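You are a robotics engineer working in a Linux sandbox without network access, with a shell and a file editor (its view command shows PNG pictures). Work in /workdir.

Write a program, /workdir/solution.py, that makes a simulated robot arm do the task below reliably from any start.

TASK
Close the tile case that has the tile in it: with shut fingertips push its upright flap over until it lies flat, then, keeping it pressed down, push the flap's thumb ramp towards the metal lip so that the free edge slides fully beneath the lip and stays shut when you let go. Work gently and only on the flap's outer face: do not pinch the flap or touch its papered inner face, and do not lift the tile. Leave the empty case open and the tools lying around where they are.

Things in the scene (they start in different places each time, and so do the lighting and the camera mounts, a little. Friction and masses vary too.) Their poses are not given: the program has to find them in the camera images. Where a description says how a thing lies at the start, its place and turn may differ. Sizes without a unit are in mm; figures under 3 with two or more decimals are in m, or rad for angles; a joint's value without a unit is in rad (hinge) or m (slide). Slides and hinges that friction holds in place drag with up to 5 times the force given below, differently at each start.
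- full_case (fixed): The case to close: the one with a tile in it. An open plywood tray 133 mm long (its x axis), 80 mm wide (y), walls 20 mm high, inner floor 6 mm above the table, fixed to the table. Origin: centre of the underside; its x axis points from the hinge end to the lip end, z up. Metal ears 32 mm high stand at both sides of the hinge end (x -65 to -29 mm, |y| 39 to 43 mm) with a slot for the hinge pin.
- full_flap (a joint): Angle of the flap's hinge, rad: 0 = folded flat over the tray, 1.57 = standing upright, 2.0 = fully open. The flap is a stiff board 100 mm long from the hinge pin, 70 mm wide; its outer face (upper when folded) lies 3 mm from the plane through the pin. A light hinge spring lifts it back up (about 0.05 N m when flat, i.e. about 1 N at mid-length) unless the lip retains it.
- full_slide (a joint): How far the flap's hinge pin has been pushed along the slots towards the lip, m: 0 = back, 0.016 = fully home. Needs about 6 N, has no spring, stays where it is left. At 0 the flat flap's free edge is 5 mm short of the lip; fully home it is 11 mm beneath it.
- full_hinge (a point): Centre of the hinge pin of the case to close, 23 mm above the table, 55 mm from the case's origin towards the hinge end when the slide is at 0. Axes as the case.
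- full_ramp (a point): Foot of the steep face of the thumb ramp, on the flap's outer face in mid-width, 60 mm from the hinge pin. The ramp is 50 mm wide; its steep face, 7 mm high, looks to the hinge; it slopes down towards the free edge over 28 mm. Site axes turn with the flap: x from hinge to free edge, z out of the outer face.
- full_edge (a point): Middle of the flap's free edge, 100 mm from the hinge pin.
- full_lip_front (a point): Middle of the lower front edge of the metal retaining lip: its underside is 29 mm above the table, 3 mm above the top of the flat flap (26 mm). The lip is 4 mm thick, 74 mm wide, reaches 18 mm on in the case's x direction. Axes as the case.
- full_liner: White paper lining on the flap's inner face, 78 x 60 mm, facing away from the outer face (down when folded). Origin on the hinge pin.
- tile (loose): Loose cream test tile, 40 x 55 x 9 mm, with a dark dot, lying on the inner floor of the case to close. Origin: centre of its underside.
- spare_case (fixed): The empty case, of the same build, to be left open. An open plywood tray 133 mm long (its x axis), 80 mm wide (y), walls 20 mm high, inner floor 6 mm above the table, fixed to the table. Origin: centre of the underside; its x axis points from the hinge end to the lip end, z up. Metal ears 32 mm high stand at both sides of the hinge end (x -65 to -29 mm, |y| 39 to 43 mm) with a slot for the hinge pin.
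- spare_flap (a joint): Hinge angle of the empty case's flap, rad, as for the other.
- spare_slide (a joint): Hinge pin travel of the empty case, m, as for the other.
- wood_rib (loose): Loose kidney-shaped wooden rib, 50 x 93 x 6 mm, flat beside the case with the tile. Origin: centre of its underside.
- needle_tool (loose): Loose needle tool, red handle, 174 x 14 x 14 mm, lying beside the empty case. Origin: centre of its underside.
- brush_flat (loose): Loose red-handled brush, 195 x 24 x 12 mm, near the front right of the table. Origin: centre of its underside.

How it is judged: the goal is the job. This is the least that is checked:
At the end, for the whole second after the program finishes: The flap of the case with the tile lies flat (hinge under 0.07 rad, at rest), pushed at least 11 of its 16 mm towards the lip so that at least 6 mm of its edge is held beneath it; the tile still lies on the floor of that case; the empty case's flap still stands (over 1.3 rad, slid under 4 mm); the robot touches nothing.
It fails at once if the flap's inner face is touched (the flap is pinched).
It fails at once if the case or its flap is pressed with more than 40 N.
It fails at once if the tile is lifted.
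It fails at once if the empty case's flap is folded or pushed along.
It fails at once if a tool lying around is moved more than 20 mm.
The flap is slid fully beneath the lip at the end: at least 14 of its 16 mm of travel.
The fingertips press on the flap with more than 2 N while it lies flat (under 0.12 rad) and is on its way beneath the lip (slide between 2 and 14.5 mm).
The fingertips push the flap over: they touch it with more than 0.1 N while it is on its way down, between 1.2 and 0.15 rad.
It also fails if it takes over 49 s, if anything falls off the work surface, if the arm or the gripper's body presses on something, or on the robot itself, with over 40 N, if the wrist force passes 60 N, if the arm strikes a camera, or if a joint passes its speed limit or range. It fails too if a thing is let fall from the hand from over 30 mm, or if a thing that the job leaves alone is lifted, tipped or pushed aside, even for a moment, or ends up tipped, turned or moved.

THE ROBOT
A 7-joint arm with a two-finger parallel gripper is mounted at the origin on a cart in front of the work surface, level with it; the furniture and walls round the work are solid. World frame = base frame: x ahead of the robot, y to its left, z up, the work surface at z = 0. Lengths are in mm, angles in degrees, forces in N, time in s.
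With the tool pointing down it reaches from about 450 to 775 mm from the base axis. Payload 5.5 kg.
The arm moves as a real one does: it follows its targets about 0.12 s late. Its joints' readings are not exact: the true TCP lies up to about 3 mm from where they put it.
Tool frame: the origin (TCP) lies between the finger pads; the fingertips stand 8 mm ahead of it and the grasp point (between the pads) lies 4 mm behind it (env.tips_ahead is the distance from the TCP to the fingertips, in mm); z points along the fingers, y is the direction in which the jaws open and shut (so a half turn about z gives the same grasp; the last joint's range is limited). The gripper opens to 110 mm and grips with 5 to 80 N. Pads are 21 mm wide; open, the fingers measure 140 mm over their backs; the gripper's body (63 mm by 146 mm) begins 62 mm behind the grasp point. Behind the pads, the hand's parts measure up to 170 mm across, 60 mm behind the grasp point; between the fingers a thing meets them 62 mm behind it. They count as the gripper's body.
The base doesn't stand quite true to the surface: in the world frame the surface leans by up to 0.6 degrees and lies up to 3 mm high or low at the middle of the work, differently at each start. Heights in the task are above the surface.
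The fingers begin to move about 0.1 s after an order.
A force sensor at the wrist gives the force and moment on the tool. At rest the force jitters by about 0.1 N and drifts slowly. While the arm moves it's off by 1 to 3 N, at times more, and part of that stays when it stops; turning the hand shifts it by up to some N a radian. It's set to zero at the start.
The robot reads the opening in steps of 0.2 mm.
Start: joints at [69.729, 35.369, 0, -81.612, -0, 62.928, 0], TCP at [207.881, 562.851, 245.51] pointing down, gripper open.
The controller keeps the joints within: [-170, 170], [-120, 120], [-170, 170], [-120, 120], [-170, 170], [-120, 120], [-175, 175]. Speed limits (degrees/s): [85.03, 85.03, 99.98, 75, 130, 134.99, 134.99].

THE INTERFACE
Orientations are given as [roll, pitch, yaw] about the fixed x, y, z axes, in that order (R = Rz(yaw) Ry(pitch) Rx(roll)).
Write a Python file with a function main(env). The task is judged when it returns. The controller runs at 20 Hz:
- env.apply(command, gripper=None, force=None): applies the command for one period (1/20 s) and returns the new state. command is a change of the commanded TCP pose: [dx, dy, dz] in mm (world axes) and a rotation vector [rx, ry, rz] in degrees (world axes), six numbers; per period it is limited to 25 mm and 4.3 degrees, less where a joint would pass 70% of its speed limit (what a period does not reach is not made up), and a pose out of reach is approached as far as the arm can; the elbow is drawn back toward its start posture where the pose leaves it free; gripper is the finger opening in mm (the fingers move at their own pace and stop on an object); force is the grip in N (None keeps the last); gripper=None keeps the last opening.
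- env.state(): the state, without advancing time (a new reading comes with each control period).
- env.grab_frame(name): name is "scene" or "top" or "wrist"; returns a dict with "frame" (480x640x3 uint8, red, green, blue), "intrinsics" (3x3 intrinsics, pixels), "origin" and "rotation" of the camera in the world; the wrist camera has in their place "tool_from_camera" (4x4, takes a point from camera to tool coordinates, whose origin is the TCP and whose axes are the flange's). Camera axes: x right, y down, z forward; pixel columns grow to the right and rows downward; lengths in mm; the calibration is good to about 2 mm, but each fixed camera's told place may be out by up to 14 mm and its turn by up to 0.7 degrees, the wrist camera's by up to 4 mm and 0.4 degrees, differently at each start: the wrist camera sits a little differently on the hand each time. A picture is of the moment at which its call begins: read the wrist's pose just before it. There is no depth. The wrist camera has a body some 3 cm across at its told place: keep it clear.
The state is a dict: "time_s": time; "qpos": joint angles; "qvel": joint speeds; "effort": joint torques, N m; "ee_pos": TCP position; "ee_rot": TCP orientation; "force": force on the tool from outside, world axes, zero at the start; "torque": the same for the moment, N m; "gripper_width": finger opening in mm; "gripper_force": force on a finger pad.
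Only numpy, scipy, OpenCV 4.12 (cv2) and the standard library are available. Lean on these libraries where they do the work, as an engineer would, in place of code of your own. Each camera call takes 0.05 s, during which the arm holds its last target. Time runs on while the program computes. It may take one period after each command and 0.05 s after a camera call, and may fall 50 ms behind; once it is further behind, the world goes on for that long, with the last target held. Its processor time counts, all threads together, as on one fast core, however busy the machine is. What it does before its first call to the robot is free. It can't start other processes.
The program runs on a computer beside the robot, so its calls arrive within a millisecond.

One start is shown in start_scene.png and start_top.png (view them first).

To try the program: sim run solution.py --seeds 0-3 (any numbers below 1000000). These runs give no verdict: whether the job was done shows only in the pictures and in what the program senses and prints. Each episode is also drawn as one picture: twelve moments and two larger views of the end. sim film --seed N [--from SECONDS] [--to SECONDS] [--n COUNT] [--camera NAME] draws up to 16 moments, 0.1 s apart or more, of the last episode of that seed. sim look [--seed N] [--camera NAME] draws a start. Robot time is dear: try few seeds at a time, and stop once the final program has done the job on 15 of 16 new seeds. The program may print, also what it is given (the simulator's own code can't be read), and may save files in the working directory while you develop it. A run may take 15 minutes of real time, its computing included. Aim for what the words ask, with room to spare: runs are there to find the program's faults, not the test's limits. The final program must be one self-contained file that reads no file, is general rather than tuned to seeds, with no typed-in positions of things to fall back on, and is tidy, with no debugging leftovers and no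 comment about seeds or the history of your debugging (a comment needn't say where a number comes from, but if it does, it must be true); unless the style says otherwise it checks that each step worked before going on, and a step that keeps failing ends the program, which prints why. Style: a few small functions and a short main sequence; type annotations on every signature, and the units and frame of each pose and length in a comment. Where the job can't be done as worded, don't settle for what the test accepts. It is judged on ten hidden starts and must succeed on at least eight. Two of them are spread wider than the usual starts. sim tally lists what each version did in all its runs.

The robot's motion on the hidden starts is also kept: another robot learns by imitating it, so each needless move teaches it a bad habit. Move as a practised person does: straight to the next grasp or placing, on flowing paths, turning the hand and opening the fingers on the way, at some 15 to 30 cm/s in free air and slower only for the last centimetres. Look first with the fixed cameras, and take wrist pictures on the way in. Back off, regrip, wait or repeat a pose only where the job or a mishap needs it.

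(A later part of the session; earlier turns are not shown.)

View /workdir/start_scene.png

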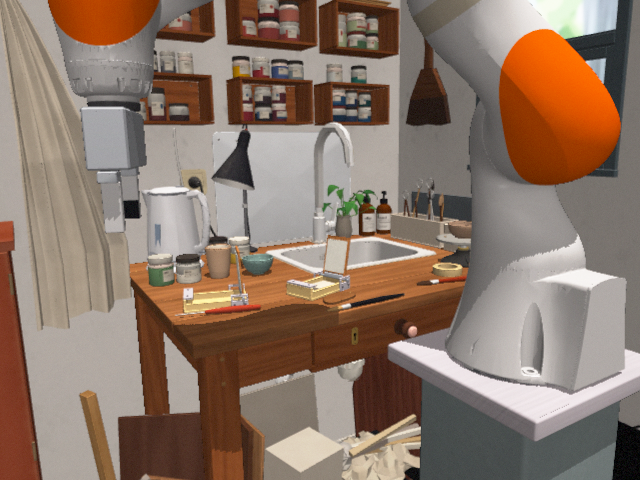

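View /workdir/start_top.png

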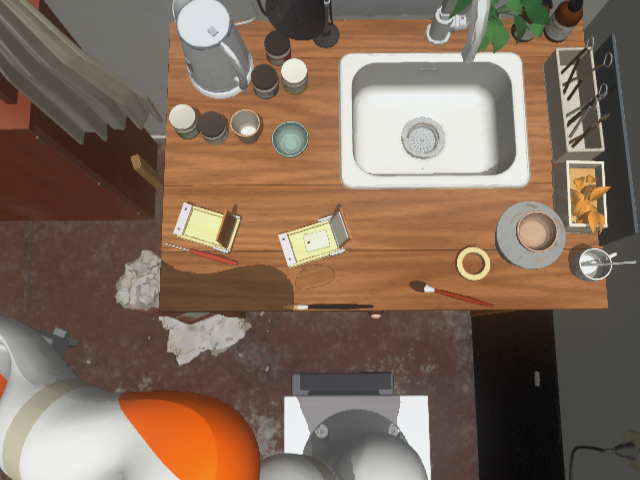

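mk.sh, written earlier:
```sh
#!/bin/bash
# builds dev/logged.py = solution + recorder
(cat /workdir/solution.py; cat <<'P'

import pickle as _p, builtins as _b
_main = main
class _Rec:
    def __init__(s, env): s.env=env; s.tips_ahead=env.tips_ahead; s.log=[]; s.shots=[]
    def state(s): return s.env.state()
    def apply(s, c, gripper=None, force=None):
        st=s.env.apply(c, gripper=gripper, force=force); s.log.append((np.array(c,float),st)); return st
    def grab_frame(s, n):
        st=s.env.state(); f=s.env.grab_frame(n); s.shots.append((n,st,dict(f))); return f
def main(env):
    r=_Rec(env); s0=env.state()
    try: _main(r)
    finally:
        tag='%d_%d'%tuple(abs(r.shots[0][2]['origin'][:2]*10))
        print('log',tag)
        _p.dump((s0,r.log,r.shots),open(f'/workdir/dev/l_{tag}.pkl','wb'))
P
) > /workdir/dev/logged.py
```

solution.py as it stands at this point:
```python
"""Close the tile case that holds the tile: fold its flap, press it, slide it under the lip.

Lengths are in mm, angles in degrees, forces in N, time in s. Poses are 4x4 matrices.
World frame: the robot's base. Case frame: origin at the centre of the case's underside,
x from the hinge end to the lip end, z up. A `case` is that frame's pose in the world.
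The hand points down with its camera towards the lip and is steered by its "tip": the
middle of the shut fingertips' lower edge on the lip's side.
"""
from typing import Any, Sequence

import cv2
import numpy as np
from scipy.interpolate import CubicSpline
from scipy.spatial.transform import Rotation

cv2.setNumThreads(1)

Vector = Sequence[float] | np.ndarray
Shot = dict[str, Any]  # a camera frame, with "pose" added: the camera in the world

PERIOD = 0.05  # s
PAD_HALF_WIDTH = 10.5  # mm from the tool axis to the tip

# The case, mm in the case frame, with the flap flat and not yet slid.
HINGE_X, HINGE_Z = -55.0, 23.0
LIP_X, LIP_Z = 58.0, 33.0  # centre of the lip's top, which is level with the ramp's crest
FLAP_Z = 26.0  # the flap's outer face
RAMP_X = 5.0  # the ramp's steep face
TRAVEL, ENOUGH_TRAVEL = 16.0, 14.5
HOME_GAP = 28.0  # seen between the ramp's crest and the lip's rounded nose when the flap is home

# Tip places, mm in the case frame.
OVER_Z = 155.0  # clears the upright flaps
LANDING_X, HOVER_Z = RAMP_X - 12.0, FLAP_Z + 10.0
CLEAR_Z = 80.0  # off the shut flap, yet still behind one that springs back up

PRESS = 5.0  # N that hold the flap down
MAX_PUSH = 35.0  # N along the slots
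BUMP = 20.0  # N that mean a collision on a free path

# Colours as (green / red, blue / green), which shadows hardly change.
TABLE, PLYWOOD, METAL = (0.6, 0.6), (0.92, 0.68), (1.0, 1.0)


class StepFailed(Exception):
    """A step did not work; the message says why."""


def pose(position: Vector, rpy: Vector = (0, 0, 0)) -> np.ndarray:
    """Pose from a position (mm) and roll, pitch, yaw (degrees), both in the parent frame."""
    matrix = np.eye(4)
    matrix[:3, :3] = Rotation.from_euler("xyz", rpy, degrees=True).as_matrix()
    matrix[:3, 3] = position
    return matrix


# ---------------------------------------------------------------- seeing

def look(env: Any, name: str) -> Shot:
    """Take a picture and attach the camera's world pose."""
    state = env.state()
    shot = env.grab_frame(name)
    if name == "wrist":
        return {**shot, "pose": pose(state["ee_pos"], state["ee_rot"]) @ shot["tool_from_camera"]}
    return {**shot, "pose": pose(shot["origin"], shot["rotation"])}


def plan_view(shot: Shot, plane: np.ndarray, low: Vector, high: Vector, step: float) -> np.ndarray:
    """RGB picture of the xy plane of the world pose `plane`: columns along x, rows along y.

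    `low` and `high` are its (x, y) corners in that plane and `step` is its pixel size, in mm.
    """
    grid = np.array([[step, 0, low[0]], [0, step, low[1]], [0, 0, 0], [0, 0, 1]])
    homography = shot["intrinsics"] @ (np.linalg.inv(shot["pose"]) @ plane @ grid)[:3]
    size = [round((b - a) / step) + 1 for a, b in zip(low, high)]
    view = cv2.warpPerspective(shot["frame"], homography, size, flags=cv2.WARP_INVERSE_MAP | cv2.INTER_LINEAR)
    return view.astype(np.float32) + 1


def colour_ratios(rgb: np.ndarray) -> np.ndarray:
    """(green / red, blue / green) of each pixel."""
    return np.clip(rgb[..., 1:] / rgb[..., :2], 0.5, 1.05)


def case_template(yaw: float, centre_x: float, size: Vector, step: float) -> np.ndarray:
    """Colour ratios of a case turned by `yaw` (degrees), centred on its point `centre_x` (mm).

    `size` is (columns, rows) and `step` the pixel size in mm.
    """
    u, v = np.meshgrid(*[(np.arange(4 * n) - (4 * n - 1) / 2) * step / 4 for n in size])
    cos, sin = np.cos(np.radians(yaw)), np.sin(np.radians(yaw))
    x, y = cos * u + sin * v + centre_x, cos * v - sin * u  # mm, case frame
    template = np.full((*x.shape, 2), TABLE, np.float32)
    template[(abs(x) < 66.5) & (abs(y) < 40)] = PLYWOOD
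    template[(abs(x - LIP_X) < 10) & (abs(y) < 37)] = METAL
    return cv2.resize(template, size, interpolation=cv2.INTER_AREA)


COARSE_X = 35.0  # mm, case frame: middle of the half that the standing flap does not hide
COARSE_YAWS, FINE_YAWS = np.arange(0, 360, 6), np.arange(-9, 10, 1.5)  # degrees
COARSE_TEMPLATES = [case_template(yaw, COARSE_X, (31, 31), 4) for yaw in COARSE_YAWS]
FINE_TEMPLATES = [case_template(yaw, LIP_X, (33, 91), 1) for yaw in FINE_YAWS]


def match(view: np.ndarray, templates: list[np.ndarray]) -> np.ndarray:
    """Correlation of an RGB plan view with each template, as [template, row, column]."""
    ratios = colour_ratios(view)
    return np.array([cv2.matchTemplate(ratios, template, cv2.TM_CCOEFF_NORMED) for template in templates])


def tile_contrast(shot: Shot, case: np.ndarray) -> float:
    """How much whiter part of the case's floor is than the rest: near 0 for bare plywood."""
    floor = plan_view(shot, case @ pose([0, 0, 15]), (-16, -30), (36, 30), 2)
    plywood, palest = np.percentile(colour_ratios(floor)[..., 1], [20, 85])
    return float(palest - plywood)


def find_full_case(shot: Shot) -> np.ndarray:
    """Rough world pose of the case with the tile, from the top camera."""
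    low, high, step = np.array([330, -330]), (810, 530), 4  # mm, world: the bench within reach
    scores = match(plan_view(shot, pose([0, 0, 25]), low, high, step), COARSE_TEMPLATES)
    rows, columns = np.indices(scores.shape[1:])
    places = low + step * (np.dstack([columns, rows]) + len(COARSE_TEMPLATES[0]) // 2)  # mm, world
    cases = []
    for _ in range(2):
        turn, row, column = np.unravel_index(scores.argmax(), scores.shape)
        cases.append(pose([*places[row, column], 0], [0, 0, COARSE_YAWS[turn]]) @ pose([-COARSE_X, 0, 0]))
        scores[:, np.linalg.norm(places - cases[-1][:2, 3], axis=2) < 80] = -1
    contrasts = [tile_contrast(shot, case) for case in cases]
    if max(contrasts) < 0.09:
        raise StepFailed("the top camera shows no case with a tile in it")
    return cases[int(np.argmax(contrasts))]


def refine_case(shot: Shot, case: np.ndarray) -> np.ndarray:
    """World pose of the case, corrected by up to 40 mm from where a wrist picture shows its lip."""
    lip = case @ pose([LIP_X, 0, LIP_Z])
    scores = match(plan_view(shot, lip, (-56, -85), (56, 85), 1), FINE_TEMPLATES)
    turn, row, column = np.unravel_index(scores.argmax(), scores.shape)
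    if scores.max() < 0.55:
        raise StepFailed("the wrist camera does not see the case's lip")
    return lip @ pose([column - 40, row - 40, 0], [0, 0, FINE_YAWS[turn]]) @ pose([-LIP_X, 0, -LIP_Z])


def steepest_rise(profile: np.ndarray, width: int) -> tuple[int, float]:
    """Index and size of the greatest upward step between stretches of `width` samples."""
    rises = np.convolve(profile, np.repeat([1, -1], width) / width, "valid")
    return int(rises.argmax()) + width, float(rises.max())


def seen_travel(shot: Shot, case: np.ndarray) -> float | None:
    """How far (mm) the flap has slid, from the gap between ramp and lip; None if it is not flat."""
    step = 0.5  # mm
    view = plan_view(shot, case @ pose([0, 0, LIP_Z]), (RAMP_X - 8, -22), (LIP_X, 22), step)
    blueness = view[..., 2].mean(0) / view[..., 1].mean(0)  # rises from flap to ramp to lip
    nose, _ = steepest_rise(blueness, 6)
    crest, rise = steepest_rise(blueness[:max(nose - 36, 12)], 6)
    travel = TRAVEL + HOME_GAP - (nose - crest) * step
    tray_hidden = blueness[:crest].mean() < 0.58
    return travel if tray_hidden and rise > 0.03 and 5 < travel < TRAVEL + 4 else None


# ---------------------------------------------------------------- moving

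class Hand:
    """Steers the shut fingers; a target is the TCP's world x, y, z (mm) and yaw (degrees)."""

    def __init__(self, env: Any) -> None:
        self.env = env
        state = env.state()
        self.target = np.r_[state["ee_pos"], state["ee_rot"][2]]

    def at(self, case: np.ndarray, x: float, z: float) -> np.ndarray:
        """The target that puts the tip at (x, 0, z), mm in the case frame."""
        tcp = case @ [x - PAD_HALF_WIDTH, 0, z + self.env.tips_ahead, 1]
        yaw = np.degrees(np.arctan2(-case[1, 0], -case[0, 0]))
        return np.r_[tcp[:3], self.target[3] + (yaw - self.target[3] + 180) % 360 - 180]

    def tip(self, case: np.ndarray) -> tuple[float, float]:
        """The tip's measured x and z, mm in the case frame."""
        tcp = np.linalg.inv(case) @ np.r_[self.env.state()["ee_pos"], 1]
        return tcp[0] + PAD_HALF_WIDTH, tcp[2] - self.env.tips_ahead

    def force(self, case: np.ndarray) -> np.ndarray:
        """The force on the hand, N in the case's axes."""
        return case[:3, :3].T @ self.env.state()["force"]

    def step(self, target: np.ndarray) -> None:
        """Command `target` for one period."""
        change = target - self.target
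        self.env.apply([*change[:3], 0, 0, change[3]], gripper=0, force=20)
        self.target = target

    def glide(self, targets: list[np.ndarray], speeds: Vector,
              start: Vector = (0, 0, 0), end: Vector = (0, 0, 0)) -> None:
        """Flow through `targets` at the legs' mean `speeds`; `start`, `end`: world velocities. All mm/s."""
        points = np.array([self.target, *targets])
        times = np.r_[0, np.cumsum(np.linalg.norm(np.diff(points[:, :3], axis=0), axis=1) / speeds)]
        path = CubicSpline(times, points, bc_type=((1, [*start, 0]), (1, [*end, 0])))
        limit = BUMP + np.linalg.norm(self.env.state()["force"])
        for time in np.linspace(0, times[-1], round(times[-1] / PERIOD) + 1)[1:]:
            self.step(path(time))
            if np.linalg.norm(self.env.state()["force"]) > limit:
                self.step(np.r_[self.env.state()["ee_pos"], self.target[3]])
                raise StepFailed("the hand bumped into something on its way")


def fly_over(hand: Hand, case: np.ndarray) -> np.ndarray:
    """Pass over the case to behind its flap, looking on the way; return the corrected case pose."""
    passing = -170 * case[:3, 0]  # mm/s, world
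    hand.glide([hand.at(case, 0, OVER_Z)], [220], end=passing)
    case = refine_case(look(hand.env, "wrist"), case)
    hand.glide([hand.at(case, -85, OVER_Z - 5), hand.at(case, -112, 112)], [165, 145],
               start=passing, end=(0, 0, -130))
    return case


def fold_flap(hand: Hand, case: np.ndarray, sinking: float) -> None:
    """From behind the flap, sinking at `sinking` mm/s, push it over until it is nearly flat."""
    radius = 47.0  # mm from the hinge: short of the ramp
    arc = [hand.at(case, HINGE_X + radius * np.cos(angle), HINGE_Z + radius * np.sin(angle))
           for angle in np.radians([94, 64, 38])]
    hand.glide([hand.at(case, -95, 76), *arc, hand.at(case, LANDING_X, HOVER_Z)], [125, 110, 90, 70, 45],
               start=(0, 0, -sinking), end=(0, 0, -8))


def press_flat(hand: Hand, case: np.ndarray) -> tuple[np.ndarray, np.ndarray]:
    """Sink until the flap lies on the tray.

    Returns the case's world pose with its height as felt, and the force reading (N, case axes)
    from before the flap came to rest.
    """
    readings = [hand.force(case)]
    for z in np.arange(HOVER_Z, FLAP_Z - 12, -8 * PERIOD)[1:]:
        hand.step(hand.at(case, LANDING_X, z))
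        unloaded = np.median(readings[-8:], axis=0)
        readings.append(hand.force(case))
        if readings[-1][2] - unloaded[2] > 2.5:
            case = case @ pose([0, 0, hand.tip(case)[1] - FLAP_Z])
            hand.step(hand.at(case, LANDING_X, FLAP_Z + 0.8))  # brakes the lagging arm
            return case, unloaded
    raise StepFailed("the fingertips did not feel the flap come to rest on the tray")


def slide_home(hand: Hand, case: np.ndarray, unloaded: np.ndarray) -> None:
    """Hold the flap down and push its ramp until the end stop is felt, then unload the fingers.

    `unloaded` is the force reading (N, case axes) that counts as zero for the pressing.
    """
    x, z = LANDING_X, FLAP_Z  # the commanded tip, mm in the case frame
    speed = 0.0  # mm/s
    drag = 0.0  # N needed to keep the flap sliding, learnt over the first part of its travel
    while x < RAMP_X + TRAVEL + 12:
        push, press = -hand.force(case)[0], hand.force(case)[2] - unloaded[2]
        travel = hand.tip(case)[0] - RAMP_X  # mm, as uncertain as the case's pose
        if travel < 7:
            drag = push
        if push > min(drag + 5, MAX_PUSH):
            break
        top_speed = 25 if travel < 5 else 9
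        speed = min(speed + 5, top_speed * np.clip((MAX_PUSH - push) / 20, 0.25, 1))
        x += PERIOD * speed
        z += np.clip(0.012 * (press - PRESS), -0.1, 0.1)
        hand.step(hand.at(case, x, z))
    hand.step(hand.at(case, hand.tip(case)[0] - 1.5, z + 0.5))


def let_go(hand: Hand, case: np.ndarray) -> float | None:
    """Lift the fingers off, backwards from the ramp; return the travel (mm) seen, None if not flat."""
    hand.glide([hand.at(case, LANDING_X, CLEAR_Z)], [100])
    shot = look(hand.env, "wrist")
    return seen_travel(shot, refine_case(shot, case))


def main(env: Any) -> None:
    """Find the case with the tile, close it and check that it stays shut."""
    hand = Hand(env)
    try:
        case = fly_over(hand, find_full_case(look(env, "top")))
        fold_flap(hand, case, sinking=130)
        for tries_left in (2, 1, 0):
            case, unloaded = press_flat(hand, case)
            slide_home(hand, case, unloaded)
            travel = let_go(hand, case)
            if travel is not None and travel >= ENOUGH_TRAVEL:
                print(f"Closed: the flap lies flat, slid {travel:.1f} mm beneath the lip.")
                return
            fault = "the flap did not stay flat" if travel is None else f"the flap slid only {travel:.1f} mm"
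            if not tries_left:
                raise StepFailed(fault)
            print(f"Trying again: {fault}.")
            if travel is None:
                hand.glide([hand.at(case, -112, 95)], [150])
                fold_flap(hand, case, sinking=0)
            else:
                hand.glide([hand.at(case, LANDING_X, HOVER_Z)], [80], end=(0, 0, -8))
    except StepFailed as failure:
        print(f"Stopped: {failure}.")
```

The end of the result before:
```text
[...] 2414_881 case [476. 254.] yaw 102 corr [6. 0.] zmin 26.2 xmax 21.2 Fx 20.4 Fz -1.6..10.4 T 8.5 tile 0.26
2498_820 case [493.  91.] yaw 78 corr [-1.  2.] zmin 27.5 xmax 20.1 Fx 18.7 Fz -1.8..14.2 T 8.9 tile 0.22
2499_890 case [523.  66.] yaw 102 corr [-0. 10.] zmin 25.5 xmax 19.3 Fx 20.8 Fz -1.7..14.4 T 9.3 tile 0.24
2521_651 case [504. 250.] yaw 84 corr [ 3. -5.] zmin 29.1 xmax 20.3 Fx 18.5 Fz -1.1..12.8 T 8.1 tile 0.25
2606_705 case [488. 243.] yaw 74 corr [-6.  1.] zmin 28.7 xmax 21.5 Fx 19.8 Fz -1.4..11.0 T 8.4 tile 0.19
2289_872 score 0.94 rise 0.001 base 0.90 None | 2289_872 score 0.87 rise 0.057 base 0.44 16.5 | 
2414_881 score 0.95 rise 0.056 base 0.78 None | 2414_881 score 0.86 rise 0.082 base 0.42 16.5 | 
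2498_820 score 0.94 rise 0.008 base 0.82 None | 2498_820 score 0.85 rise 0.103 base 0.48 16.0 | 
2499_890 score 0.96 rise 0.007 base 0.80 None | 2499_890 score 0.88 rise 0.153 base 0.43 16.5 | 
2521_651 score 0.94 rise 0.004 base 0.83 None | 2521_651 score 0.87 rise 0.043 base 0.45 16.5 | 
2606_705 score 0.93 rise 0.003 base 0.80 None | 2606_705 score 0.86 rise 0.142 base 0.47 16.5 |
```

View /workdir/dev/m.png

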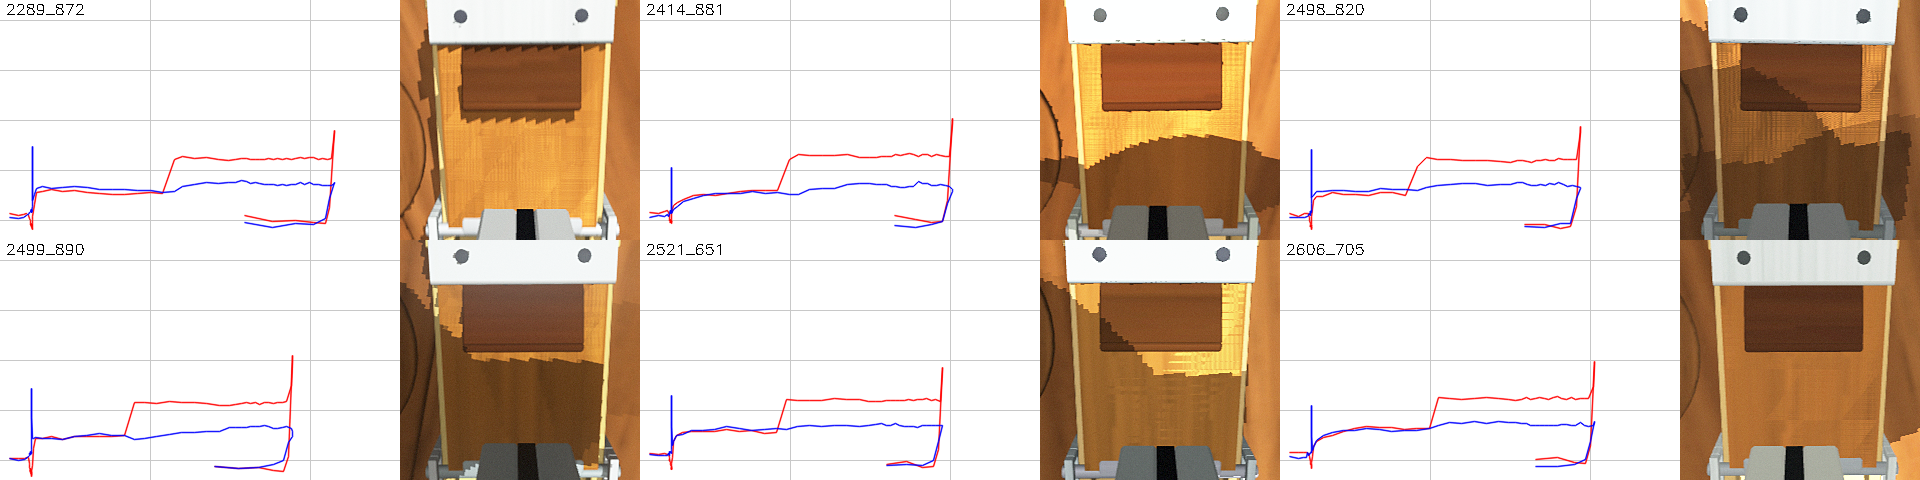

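```bash
cd /workdir; cat > dev/tv3.py <<'E'
import sys,pickle,glob,numpy as np,cv2
sys.path.insert(0,'.'); import solution as S
def sh(e):
    n,st,f=e
    return {**f,'pose':S.pose(st['ee_pos'],st['ee_rot'])@f['tool_from_camera'] if n=='wrist' else S.pose(f['origin'],f['rotation'])}
for fn in sorted(glob.glob('dev/l_*')+glob.glob('dev/old/l_*')):
    s0,log,shots=pickle.load(open(fn,'rb'))
    c=S.refine_case(sh(shots[1]),S.find_full_case(sh(shots[0])));c[2,3]=min(s['ee_pos'][2] for _,s in log)-34
    s=sh(shots[2]);c2=S.refine_case(s,c)
    v=S.plan_view(s,c2@S.pose([0,0,33]),(-3,-22),(58,22),.5);b=v[...,2].mean(0)/v[...,1].mean(0)
    n,_=S.steepest_rise(b,6);print(fn[-12:-4],end=' ')
    bg=(v[...,2]/v[...,1]).mean(0);gr=(v[...,1]/v[...,0]).mean(0)
    for p in(b,bg,bg-gr,bg-.5*gr):
        r=np.convolve(p[n-88:n-40],np.repeat([1,-1],6)/6,'valid');k=r.argmax();o=r.copy();o[max(k-4,0):k+5]=-1
        print('gap %.1f %.3f/%.3f'%((88-k-6)/2,r[k],o.max()),end=' | ')
    print()
E
python3 dev/tv3.py; sim film --seed 10 --from 2.6 --to 9 --n 16 --camera wrist; sim film --seed 6 --from 3 --to 8 --n 12 --camera scene
```

```text
2289_872 gap 27.5 0.057/0.024 | gap 27.5 0.057/0.022 | gap 27.5 0.099/0.063 | gap 27.5 0.078/0.039 | 
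2414_881 gap 27.5 0.082/0.009 | gap 27.5 0.085/0.011 | gap 27.5 0.370/0.058 | gap 27.5 0.227/0.034 | 
2498_820 gap 28.0 0.103/0.014 | gap 28.0 0.106/0.018 | gap 28.0 0.164/0.026 | gap 28.0 0.135/0.022 | 
2499_890 gap 27.5 0.153/0.032 | gap 27.5 0.152/0.032 | gap 28.0 0.228/0.065 | gap 28.0 0.190/0.059 | 
2521_651 gap 27.5 0.043/0.010 | gap 28.0 0.046/0.007 | gap 28.0 0.212/0.034 | gap 28.0 0.129/0.019 | 
2606_705 gap 27.5 0.142/0.033 | gap 27.5 0.144/0.035 | gap 27.5 0.198/0.046 | gap 27.5 0.171/0.041 | 
2380_722 gap 27.5 0.132/0.018 | gap 27.5 0.133/0.020 | gap 27.5 0.163/0.029 | gap 27.5 0.148/0.022 | 
2478_673 gap 28.0 0.084/0.022 | gap 28.0 0.080/0.026 | gap 28.0 0.166/0.088 | gap 28.0 0.123/0.057 | 
2506_732 gap 28.0 0.121/0.019 | gap 28.0 0.120/0.019 | gap 28.0 0.165/0.028 | gap 28.0 0.143/0.023 | 
2689_880 gap 27.0 0.127/0.038 | gap 27.0 0.131/0.039 | gap 27.0 0.162/0.036 | gap 27.0 0.147/0.038 | 
picture: /workdir/pics/part_0_10.png
picture: /workdir/pics/part_1_6.png
```

View /workdir/pics/part_0_10.png

View /workdir/pics/part_1_6.png

```bash
cd /workdir; python3 - <<'E'
import pickle,numpy as np
s0,log,shots=pickle.load(open('dev/l_2499_890.pkl','rb'))
t=np.array([s['time_s'] for _,s in log]);p=np.array([s['ee_pos'] for _,s in log])
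print((np.linalg.norm(np.diff(p,axis=0),axis=1)/np.diff(t)).round().astype(int).tolist())
E
```

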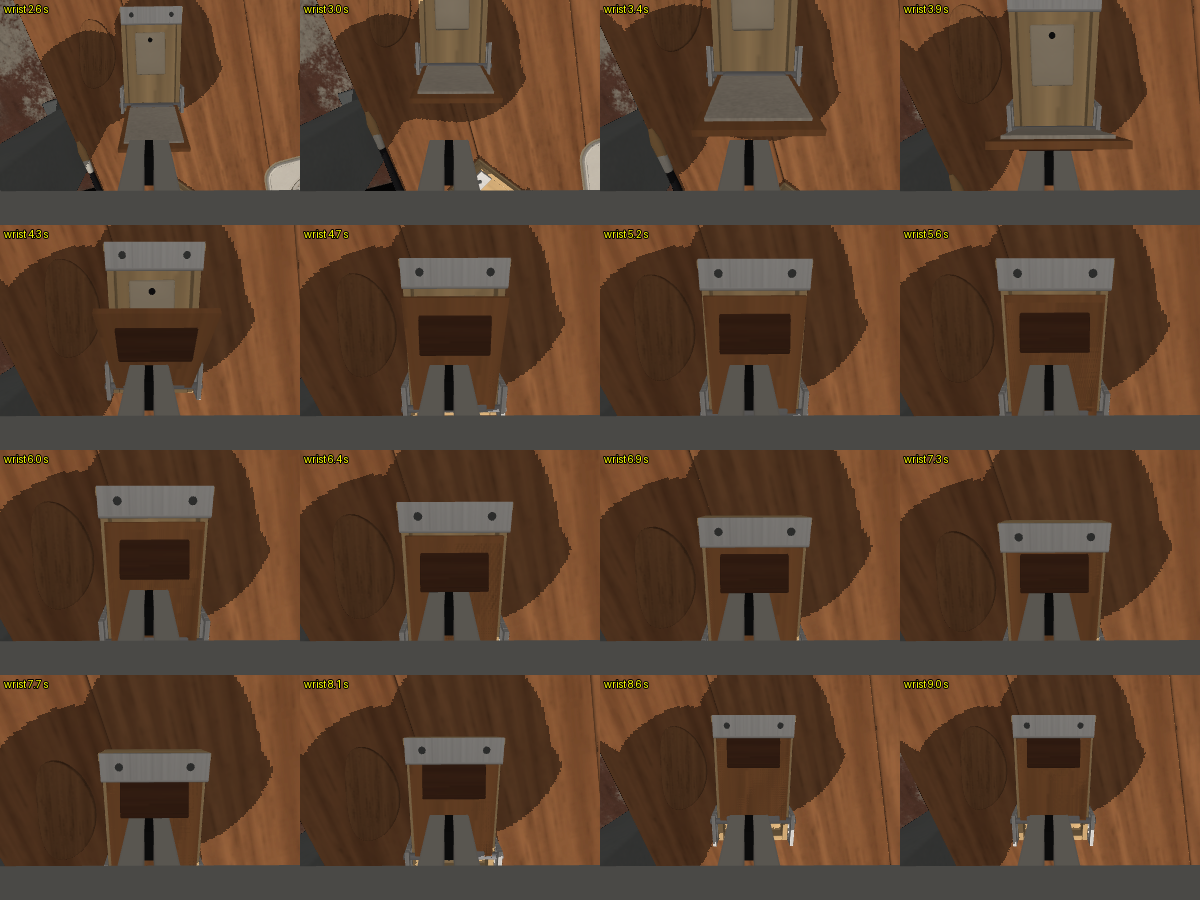

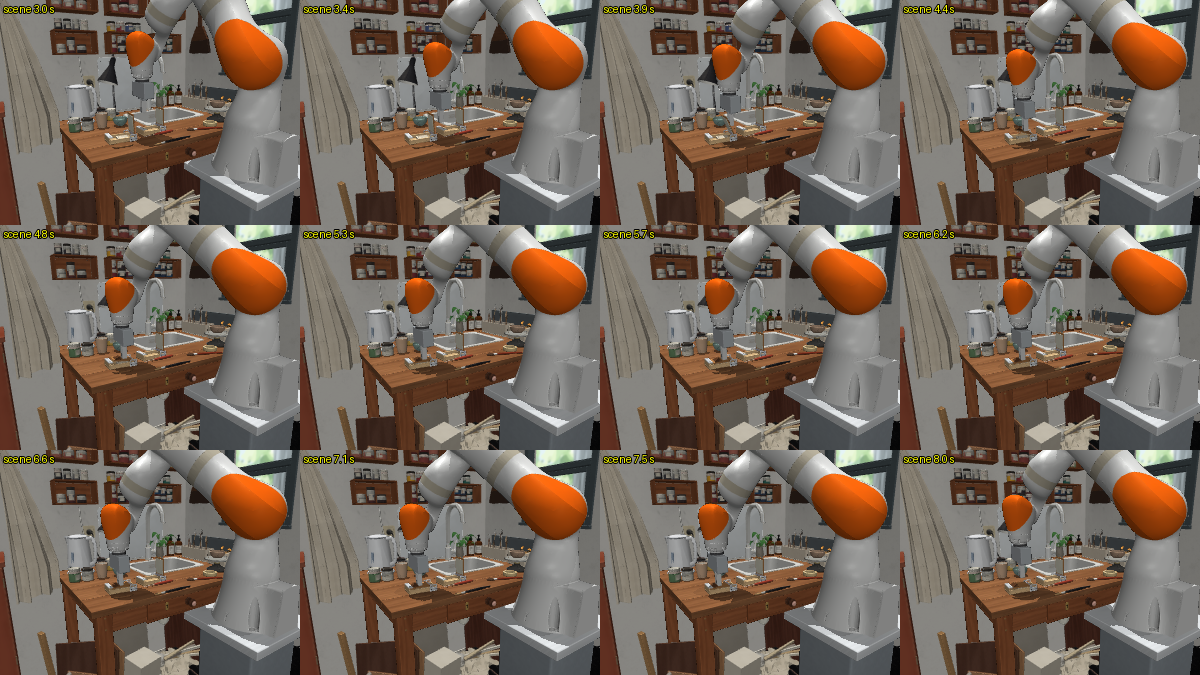

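```text
[3, 12, 26, 44, 59, 75, 91, 106, 120, 135, 148, 161, 173, 185, 196, 207, 217, 226, 235, 243, 251, 258, 264, 270, 276, 281, 285, 288, 291, 295, 296, 298, 299, 299, 299, 298, 297, 295, 292, 290, 286, 282, 278, 273, 267, 261, 254, 248, 240, 232, 223, 215, 206, 196, 155, 110, 139, 159, 167, 169, 169, 167, 164, 160, 157, 155, 156, 156, 154, 151, 146, 138, 133, 132, 132, 132, 128, 126, 120, 115, 112, 111, 112, 112, 111, 108, 103, 98, 93, 87, 82, 78, 75, 72, 70, 69, 68, 66, 64, 61, 57, 51, 44, 35, 25, 17, 11, 9, 9, 8, 8, 8, 8, 8, 8, 8, 8, 8, 8, 8, 8, 8, 8, 8, 8, 8, 8, 8, 8, 8, 8, 7, 5, 6, 4, 2, 5, 13, 19, 22, 24, 24, 25, 25, 25, 21, 21, 24, 25, 25, 25, 25, 25, 20, 14, 11, 10, 9, 9, 9, 9, 9, 9, 9, 9, 9, 9, 3, 0, 9, 14, 36, 63, 91, 114, 131, 140, 141, 134, 118, 95]
```

```bash
cd /workdir; python3 - <<'E'
s=open('solution.py').read()
s=s.replace('''-> tuple[int, float]:
    """Index and size of the greatest''','''-> int:
    """Index of the greatest''')
s=s.replace('''    rises = np.convolve(profile, np.repeat([1, -1], width) / width, "valid")
    return int(rises.argmax()) + width, float(rises.max())''','''    return int(np.convolve(profile, np.repeat([1, -1], width), "valid").argmax()) + width''')
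s=s.replace("nose, _ = steepest","nose = steepest").replace("crest, rise = steepest_rise(blueness[:max(nose - 36, 12)], 6)","crest = steepest_rise(blueness[:max(nose - 40, 12)], 6)")
s=s.replace("mean() < 0.58","mean() < 0.62  # plywood and tile are paler than the flap").replace("tray_hidden and rise > 0.03 and 5 < travel < TRAVEL + 4","tray_hidden and travel > 5")
s=s.replace("slid {travel:.1f} mm beneath the lip.","slid {travel:.1f} mm towards the lip.")
s=s.replace("top_speed = 25 if travel < 5 else 9\n","top_speed = 25 if travel < 5 else 9  # mm/s\n")
open('solution.py','w').write(s)
E
mv dev/l_* dev/old; dev/mk.sh; cp dev/logged.py dev/fault.py; cat >> dev/fault.py <<'E'
_sh=slide_home; _n=[0]
def slide_home(h,c,u):
    global MAX_PUSH, TRAVEL
    _n[0]+=1
    if _n[0]==1: return
    if _n[0]==2:
        TRAVEL=-1; _sh(h,c,u); TRAVEL=16.0; return
    _sh(h,c,u)
E
sim run dev/fault.py --seeds 12; sim film --seed 12 --from 6 --to 19 --n 16 --camera wrist
```

View /workdir/pics/part_2_12.png

```text
seed 12: ran (16.49 s, 0.09 s of it while the program computed)
  peaks (forces smoothed over 0.04 s; joint_speed as a share of its limit): {'wrist_N': 15.78, 'joint_speed': 0.39}
  printed:
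    Trying again: the flap slid only 11.5 mm.
    Trying again: the flap slid only 12.5 mm.
    Stopped: the flap slid only 13.0 mm.
    log 2289_843
seed 12 drawn, picture: /workdir/pics/film_28_12.png
1 run
picture: /workdir/pics/part_2_12.png
```

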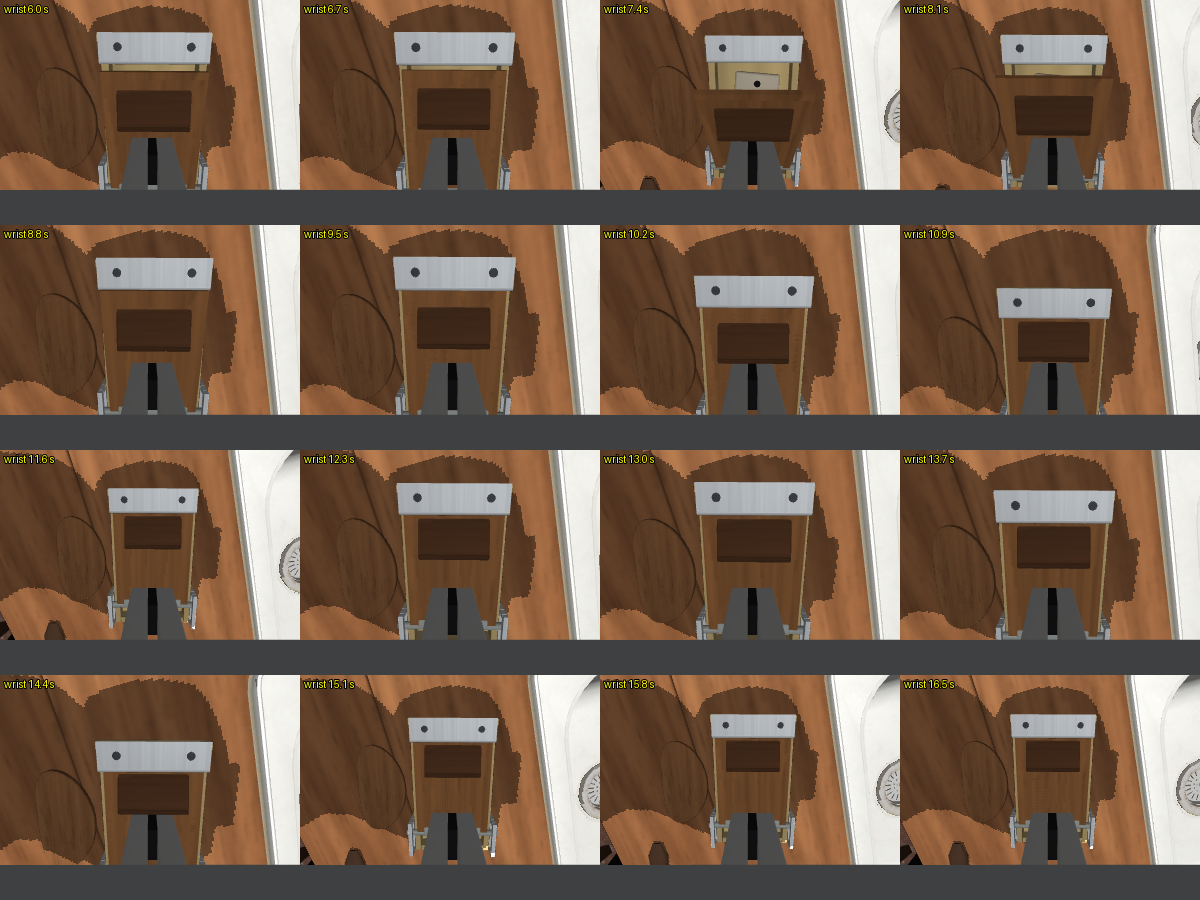

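```bash
cd /workdir; python3 - <<'E'
s=open('solution.py').read()
a=s.index("    blueness = view"); b=s.index('# ---------------------------------------------------------------- moving')
s=s[:a]+'''    red, green, blue = view.mean(0).T
    blueness = blue / green  # rises from flap to ramp to lip
    nose = steepest_rise(blueness, 6)
    pale = (green / red > 0.78) & (blueness > 0.55)  # plywood or tile, which a shut flap hides
    if nose < 60 or pale[nose - 24:nose - 4].mean() > 0.5:
        return None
    crest = steepest_rise(blueness[:nose - 40], 6)
    return TRAVEL + HOME_GAP - (nose - crest) * step


'''+s[b:]
s=s.replace("unloaded: np.ndarray) -> None:","unloaded: np.ndarray, firmness: float) -> None:")
s=s.replace('''counts as zero for the pressing.
''','''counts as zero for the pressing.
    A push of `firmness` (N) more than the sliding took counts as the end stop.
''')
s=s.replace("min(drag + 5, MAX_PUSH)","min(drag + firmness, MAX_PUSH)")
s=s.replace("for tries_left in (2, 1, 0):","for firmness in FIRMNESS:").replace("slide_home(hand, case, unloaded)","slide_home(hand, case, unloaded, firmness)").replace("if not tries_left:","if firmness == FIRMNESS[-1]:")
s=s.replace("BUMP = 20.0","FIRMNESS = (5.0, 15.0, 30.0)  # N of extra push at the end stop, try by try\nBUMP = 20.0")
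open('solution.py','w').write(s)
E
cat > dev/tv.py <<'E'
import sys,pickle,glob,numpy as np,cv2
sys.path.insert(0,'.'); import solution as S
def sh(e):
    n,st,f=e
    return {**f,'pose':S.pose(st['ee_pos'],st['ee_rot'])@f['tool_from_camera'] if n=='wrist' else S.pose(f['origin'],f['rotation'])}
for fn in sorted(glob.glob('dev/l_*')+glob.glob('dev/old/l_*')):
    s0,log,shots=pickle.load(open(fn,'rb'))
    c=S.refine_case(sh(shots[1]),S.find_full_case(sh(shots[0])));c[2,3]=min(s['ee_pos'][2] for _,s in log)-34
    print(fn,[S.seen_travel(sh(e),S.refine_case(sh(e),c)) for e in shots[1:]])
E
python3 dev/tv.py; rm dev/l_*; dev/mk.sh; cp dev/logged.py dev/fault.py; cat >> dev/fault.py <<'E'
_sh=slide_home; _n=[0]
def slide_home(h,c,u,f):
    global TRAVEL
    _n[0]+=1
    if _n[0]==1: return
    if _n[0]==2:
        TRAVEL=-1; _sh(h,c,u,f); TRAVEL=16.0; return
    _sh(h,c,u,f)
E
sim run dev/fault.py --seeds 12; sim film --seed 12 --from 6.5 --to 20 --n 16 --camera wrist
```

View /workdir/pics/part_3_12.png

```text
dev/l_2289_843.pkl [None, None, 12.5, 13.0]
dev/old/l_2289_872.pkl [None, 16.5]
dev/old/l_2380_722.pkl [None, 16.5]
dev/old/l_2414_881.pkl [None, 16.5]
dev/old/l_2478_673.pkl [None, 16.0, 16.5, 16.0]
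dev/old/l_2498_820.pkl [None, 16.0]
dev/old/l_2499_890.pkl [None, 16.5]
dev/old/l_2506_732.pkl [None, 16.0]
dev/old/l_2521_651.pkl [None, 16.5]
dev/old/l_2606_705.pkl [None, 16.5]
dev/old/l_2689_880.pkl [None, 17.0, 17.0, 17.0]
seed 12: ran (9.24 s, 0.09 s of it while the program computed)
  peaks (forces smoothed over 0.04 s; joint_speed as a share of its limit): {'wrist_N': 42.65, 'joint_speed': 0.39}
  printed:
    Trying again: the flap did not stay flat.
    Stopped: the hand bumped into something on its way.
    log 2289_843
seed 12 drawn, picture: /workdir/pics/film_29_12.png
1 run
picture: /workdir/pics/part_3_12.png
```

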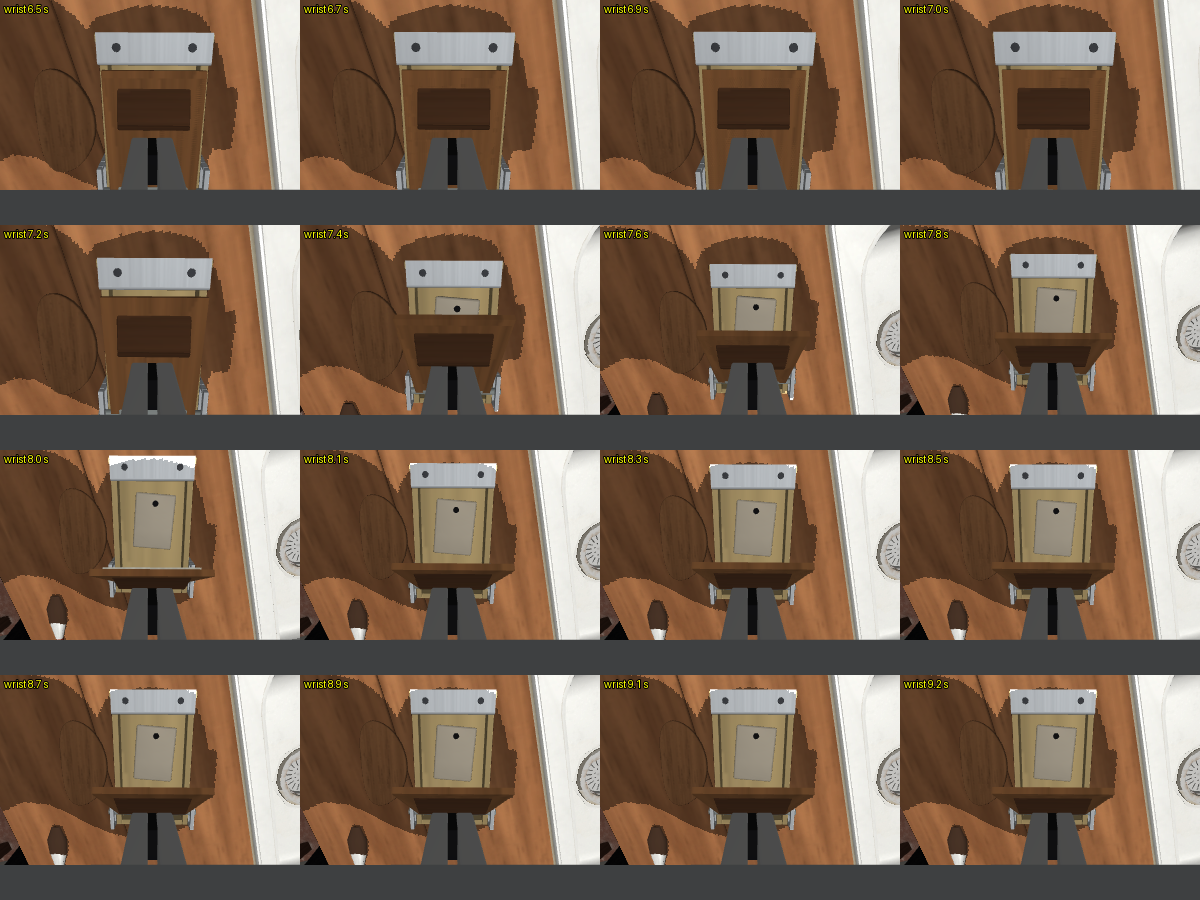

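```bash
cd /workdir; python3 - <<'E'
s=open('solution.py').read()
s=s.replace("CLEAR_Z = 80.0  # off the shut flap, yet still behind one that springs back up","CLEAR_X, CLEAR_Z = -22.0, 60.0  # off the shut flap, and short of the ramp of one that springs up")
s=s.replace("hand.at(case, LANDING_X, CLEAR_Z)","hand.at(case, CLEAR_X, CLEAR_Z)")
a=s.index("            if travel is None:\n                hand.glide"); b=s.index("    except StepFailed")
s=s[:a]+"            hand.glide([hand.at(case, LANDING_X, HOVER_Z)], [50], end=(0, 0, -TOUCH_SPEED))\n"+s[b:]
s=s.replace("fold_flap(hand, case, sinking=130)","fold_flap(hand, case)").replace("case: np.ndarray, sinking: float)","case: np.ndarray)")
s=s.replace('"""From behind the flap, sinking at `sinking` mm/s, push it over until it is nearly flat."""','"""Sink on behind the flap and push it over until it is nearly flat."""')
s=s.replace("start=(0, 0, -sinking), end=(0, 0, -8)","start=(0, 0, -SINK_SPEED), end=(0, 0, -TOUCH_SPEED)").replace("end=(0, 0, -130)","end=(0, 0, -SINK_SPEED)").replace("-8 * PERIOD","-TOUCH_SPEED * PERIOD")
s=s.replace("PRESS = 5.0 ","SINK_SPEED, TOUCH_SPEED = 130.0, 8.0  # mm/s: down behind the flap, and down onto the tray\nPRESS = 5.0 ")
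s=s.replace("yaw = np.degrees(np.arctan2(-case","yaw = np.degrees(np.arctan2(-case")
open('solution.py','w').write(s)
E
tail -9 dev/fault.py > dev/ft; head -1 dev/ft; sed -n '/^_sh=/,$p' dev/fault.py > dev/ft; dev/mk.sh; cat dev/logged.py dev/ft > dev/fault.py; rm dev/l_*
sim run dev/fault.py --seeds 12; python3 dev/sum.py; sim film --seed 12 --from 6.5 --to 18 --n 16 --camera wrist
```

View /workdir/pics/part_4_12.png

```text
        _p.dump((s0,r.log,r.shots),open(f'/workdir/dev/l_{tag}.pkl','wb'))
seed 12: ran (16.89 s, 0.09 s of it while the program computed)
  peaks (forces smoothed over 0.04 s; joint_speed as a share of its limit): {'wrist_N': 33.87, 'joint_speed': 0.39}
  printed:
    Trying again: the flap did not stay flat.
    Trying again: the flap slid only 13.0 mm.
    Closed: the flap lies flat, slid 16.5 mm towards the lip.
    log 2289_843
seed 12 drawn, picture: /workdir/pics/film_30_12.png
1 run
2289_843 case [528. -78.] yaw 75 corr [-5. -7.] zmin 28.7 xmax 18.5 Fx 33.9 Fz -1.7..13.3 T 15.5 tile 0.25
picture: /workdir/pics/part_4_12.png
```

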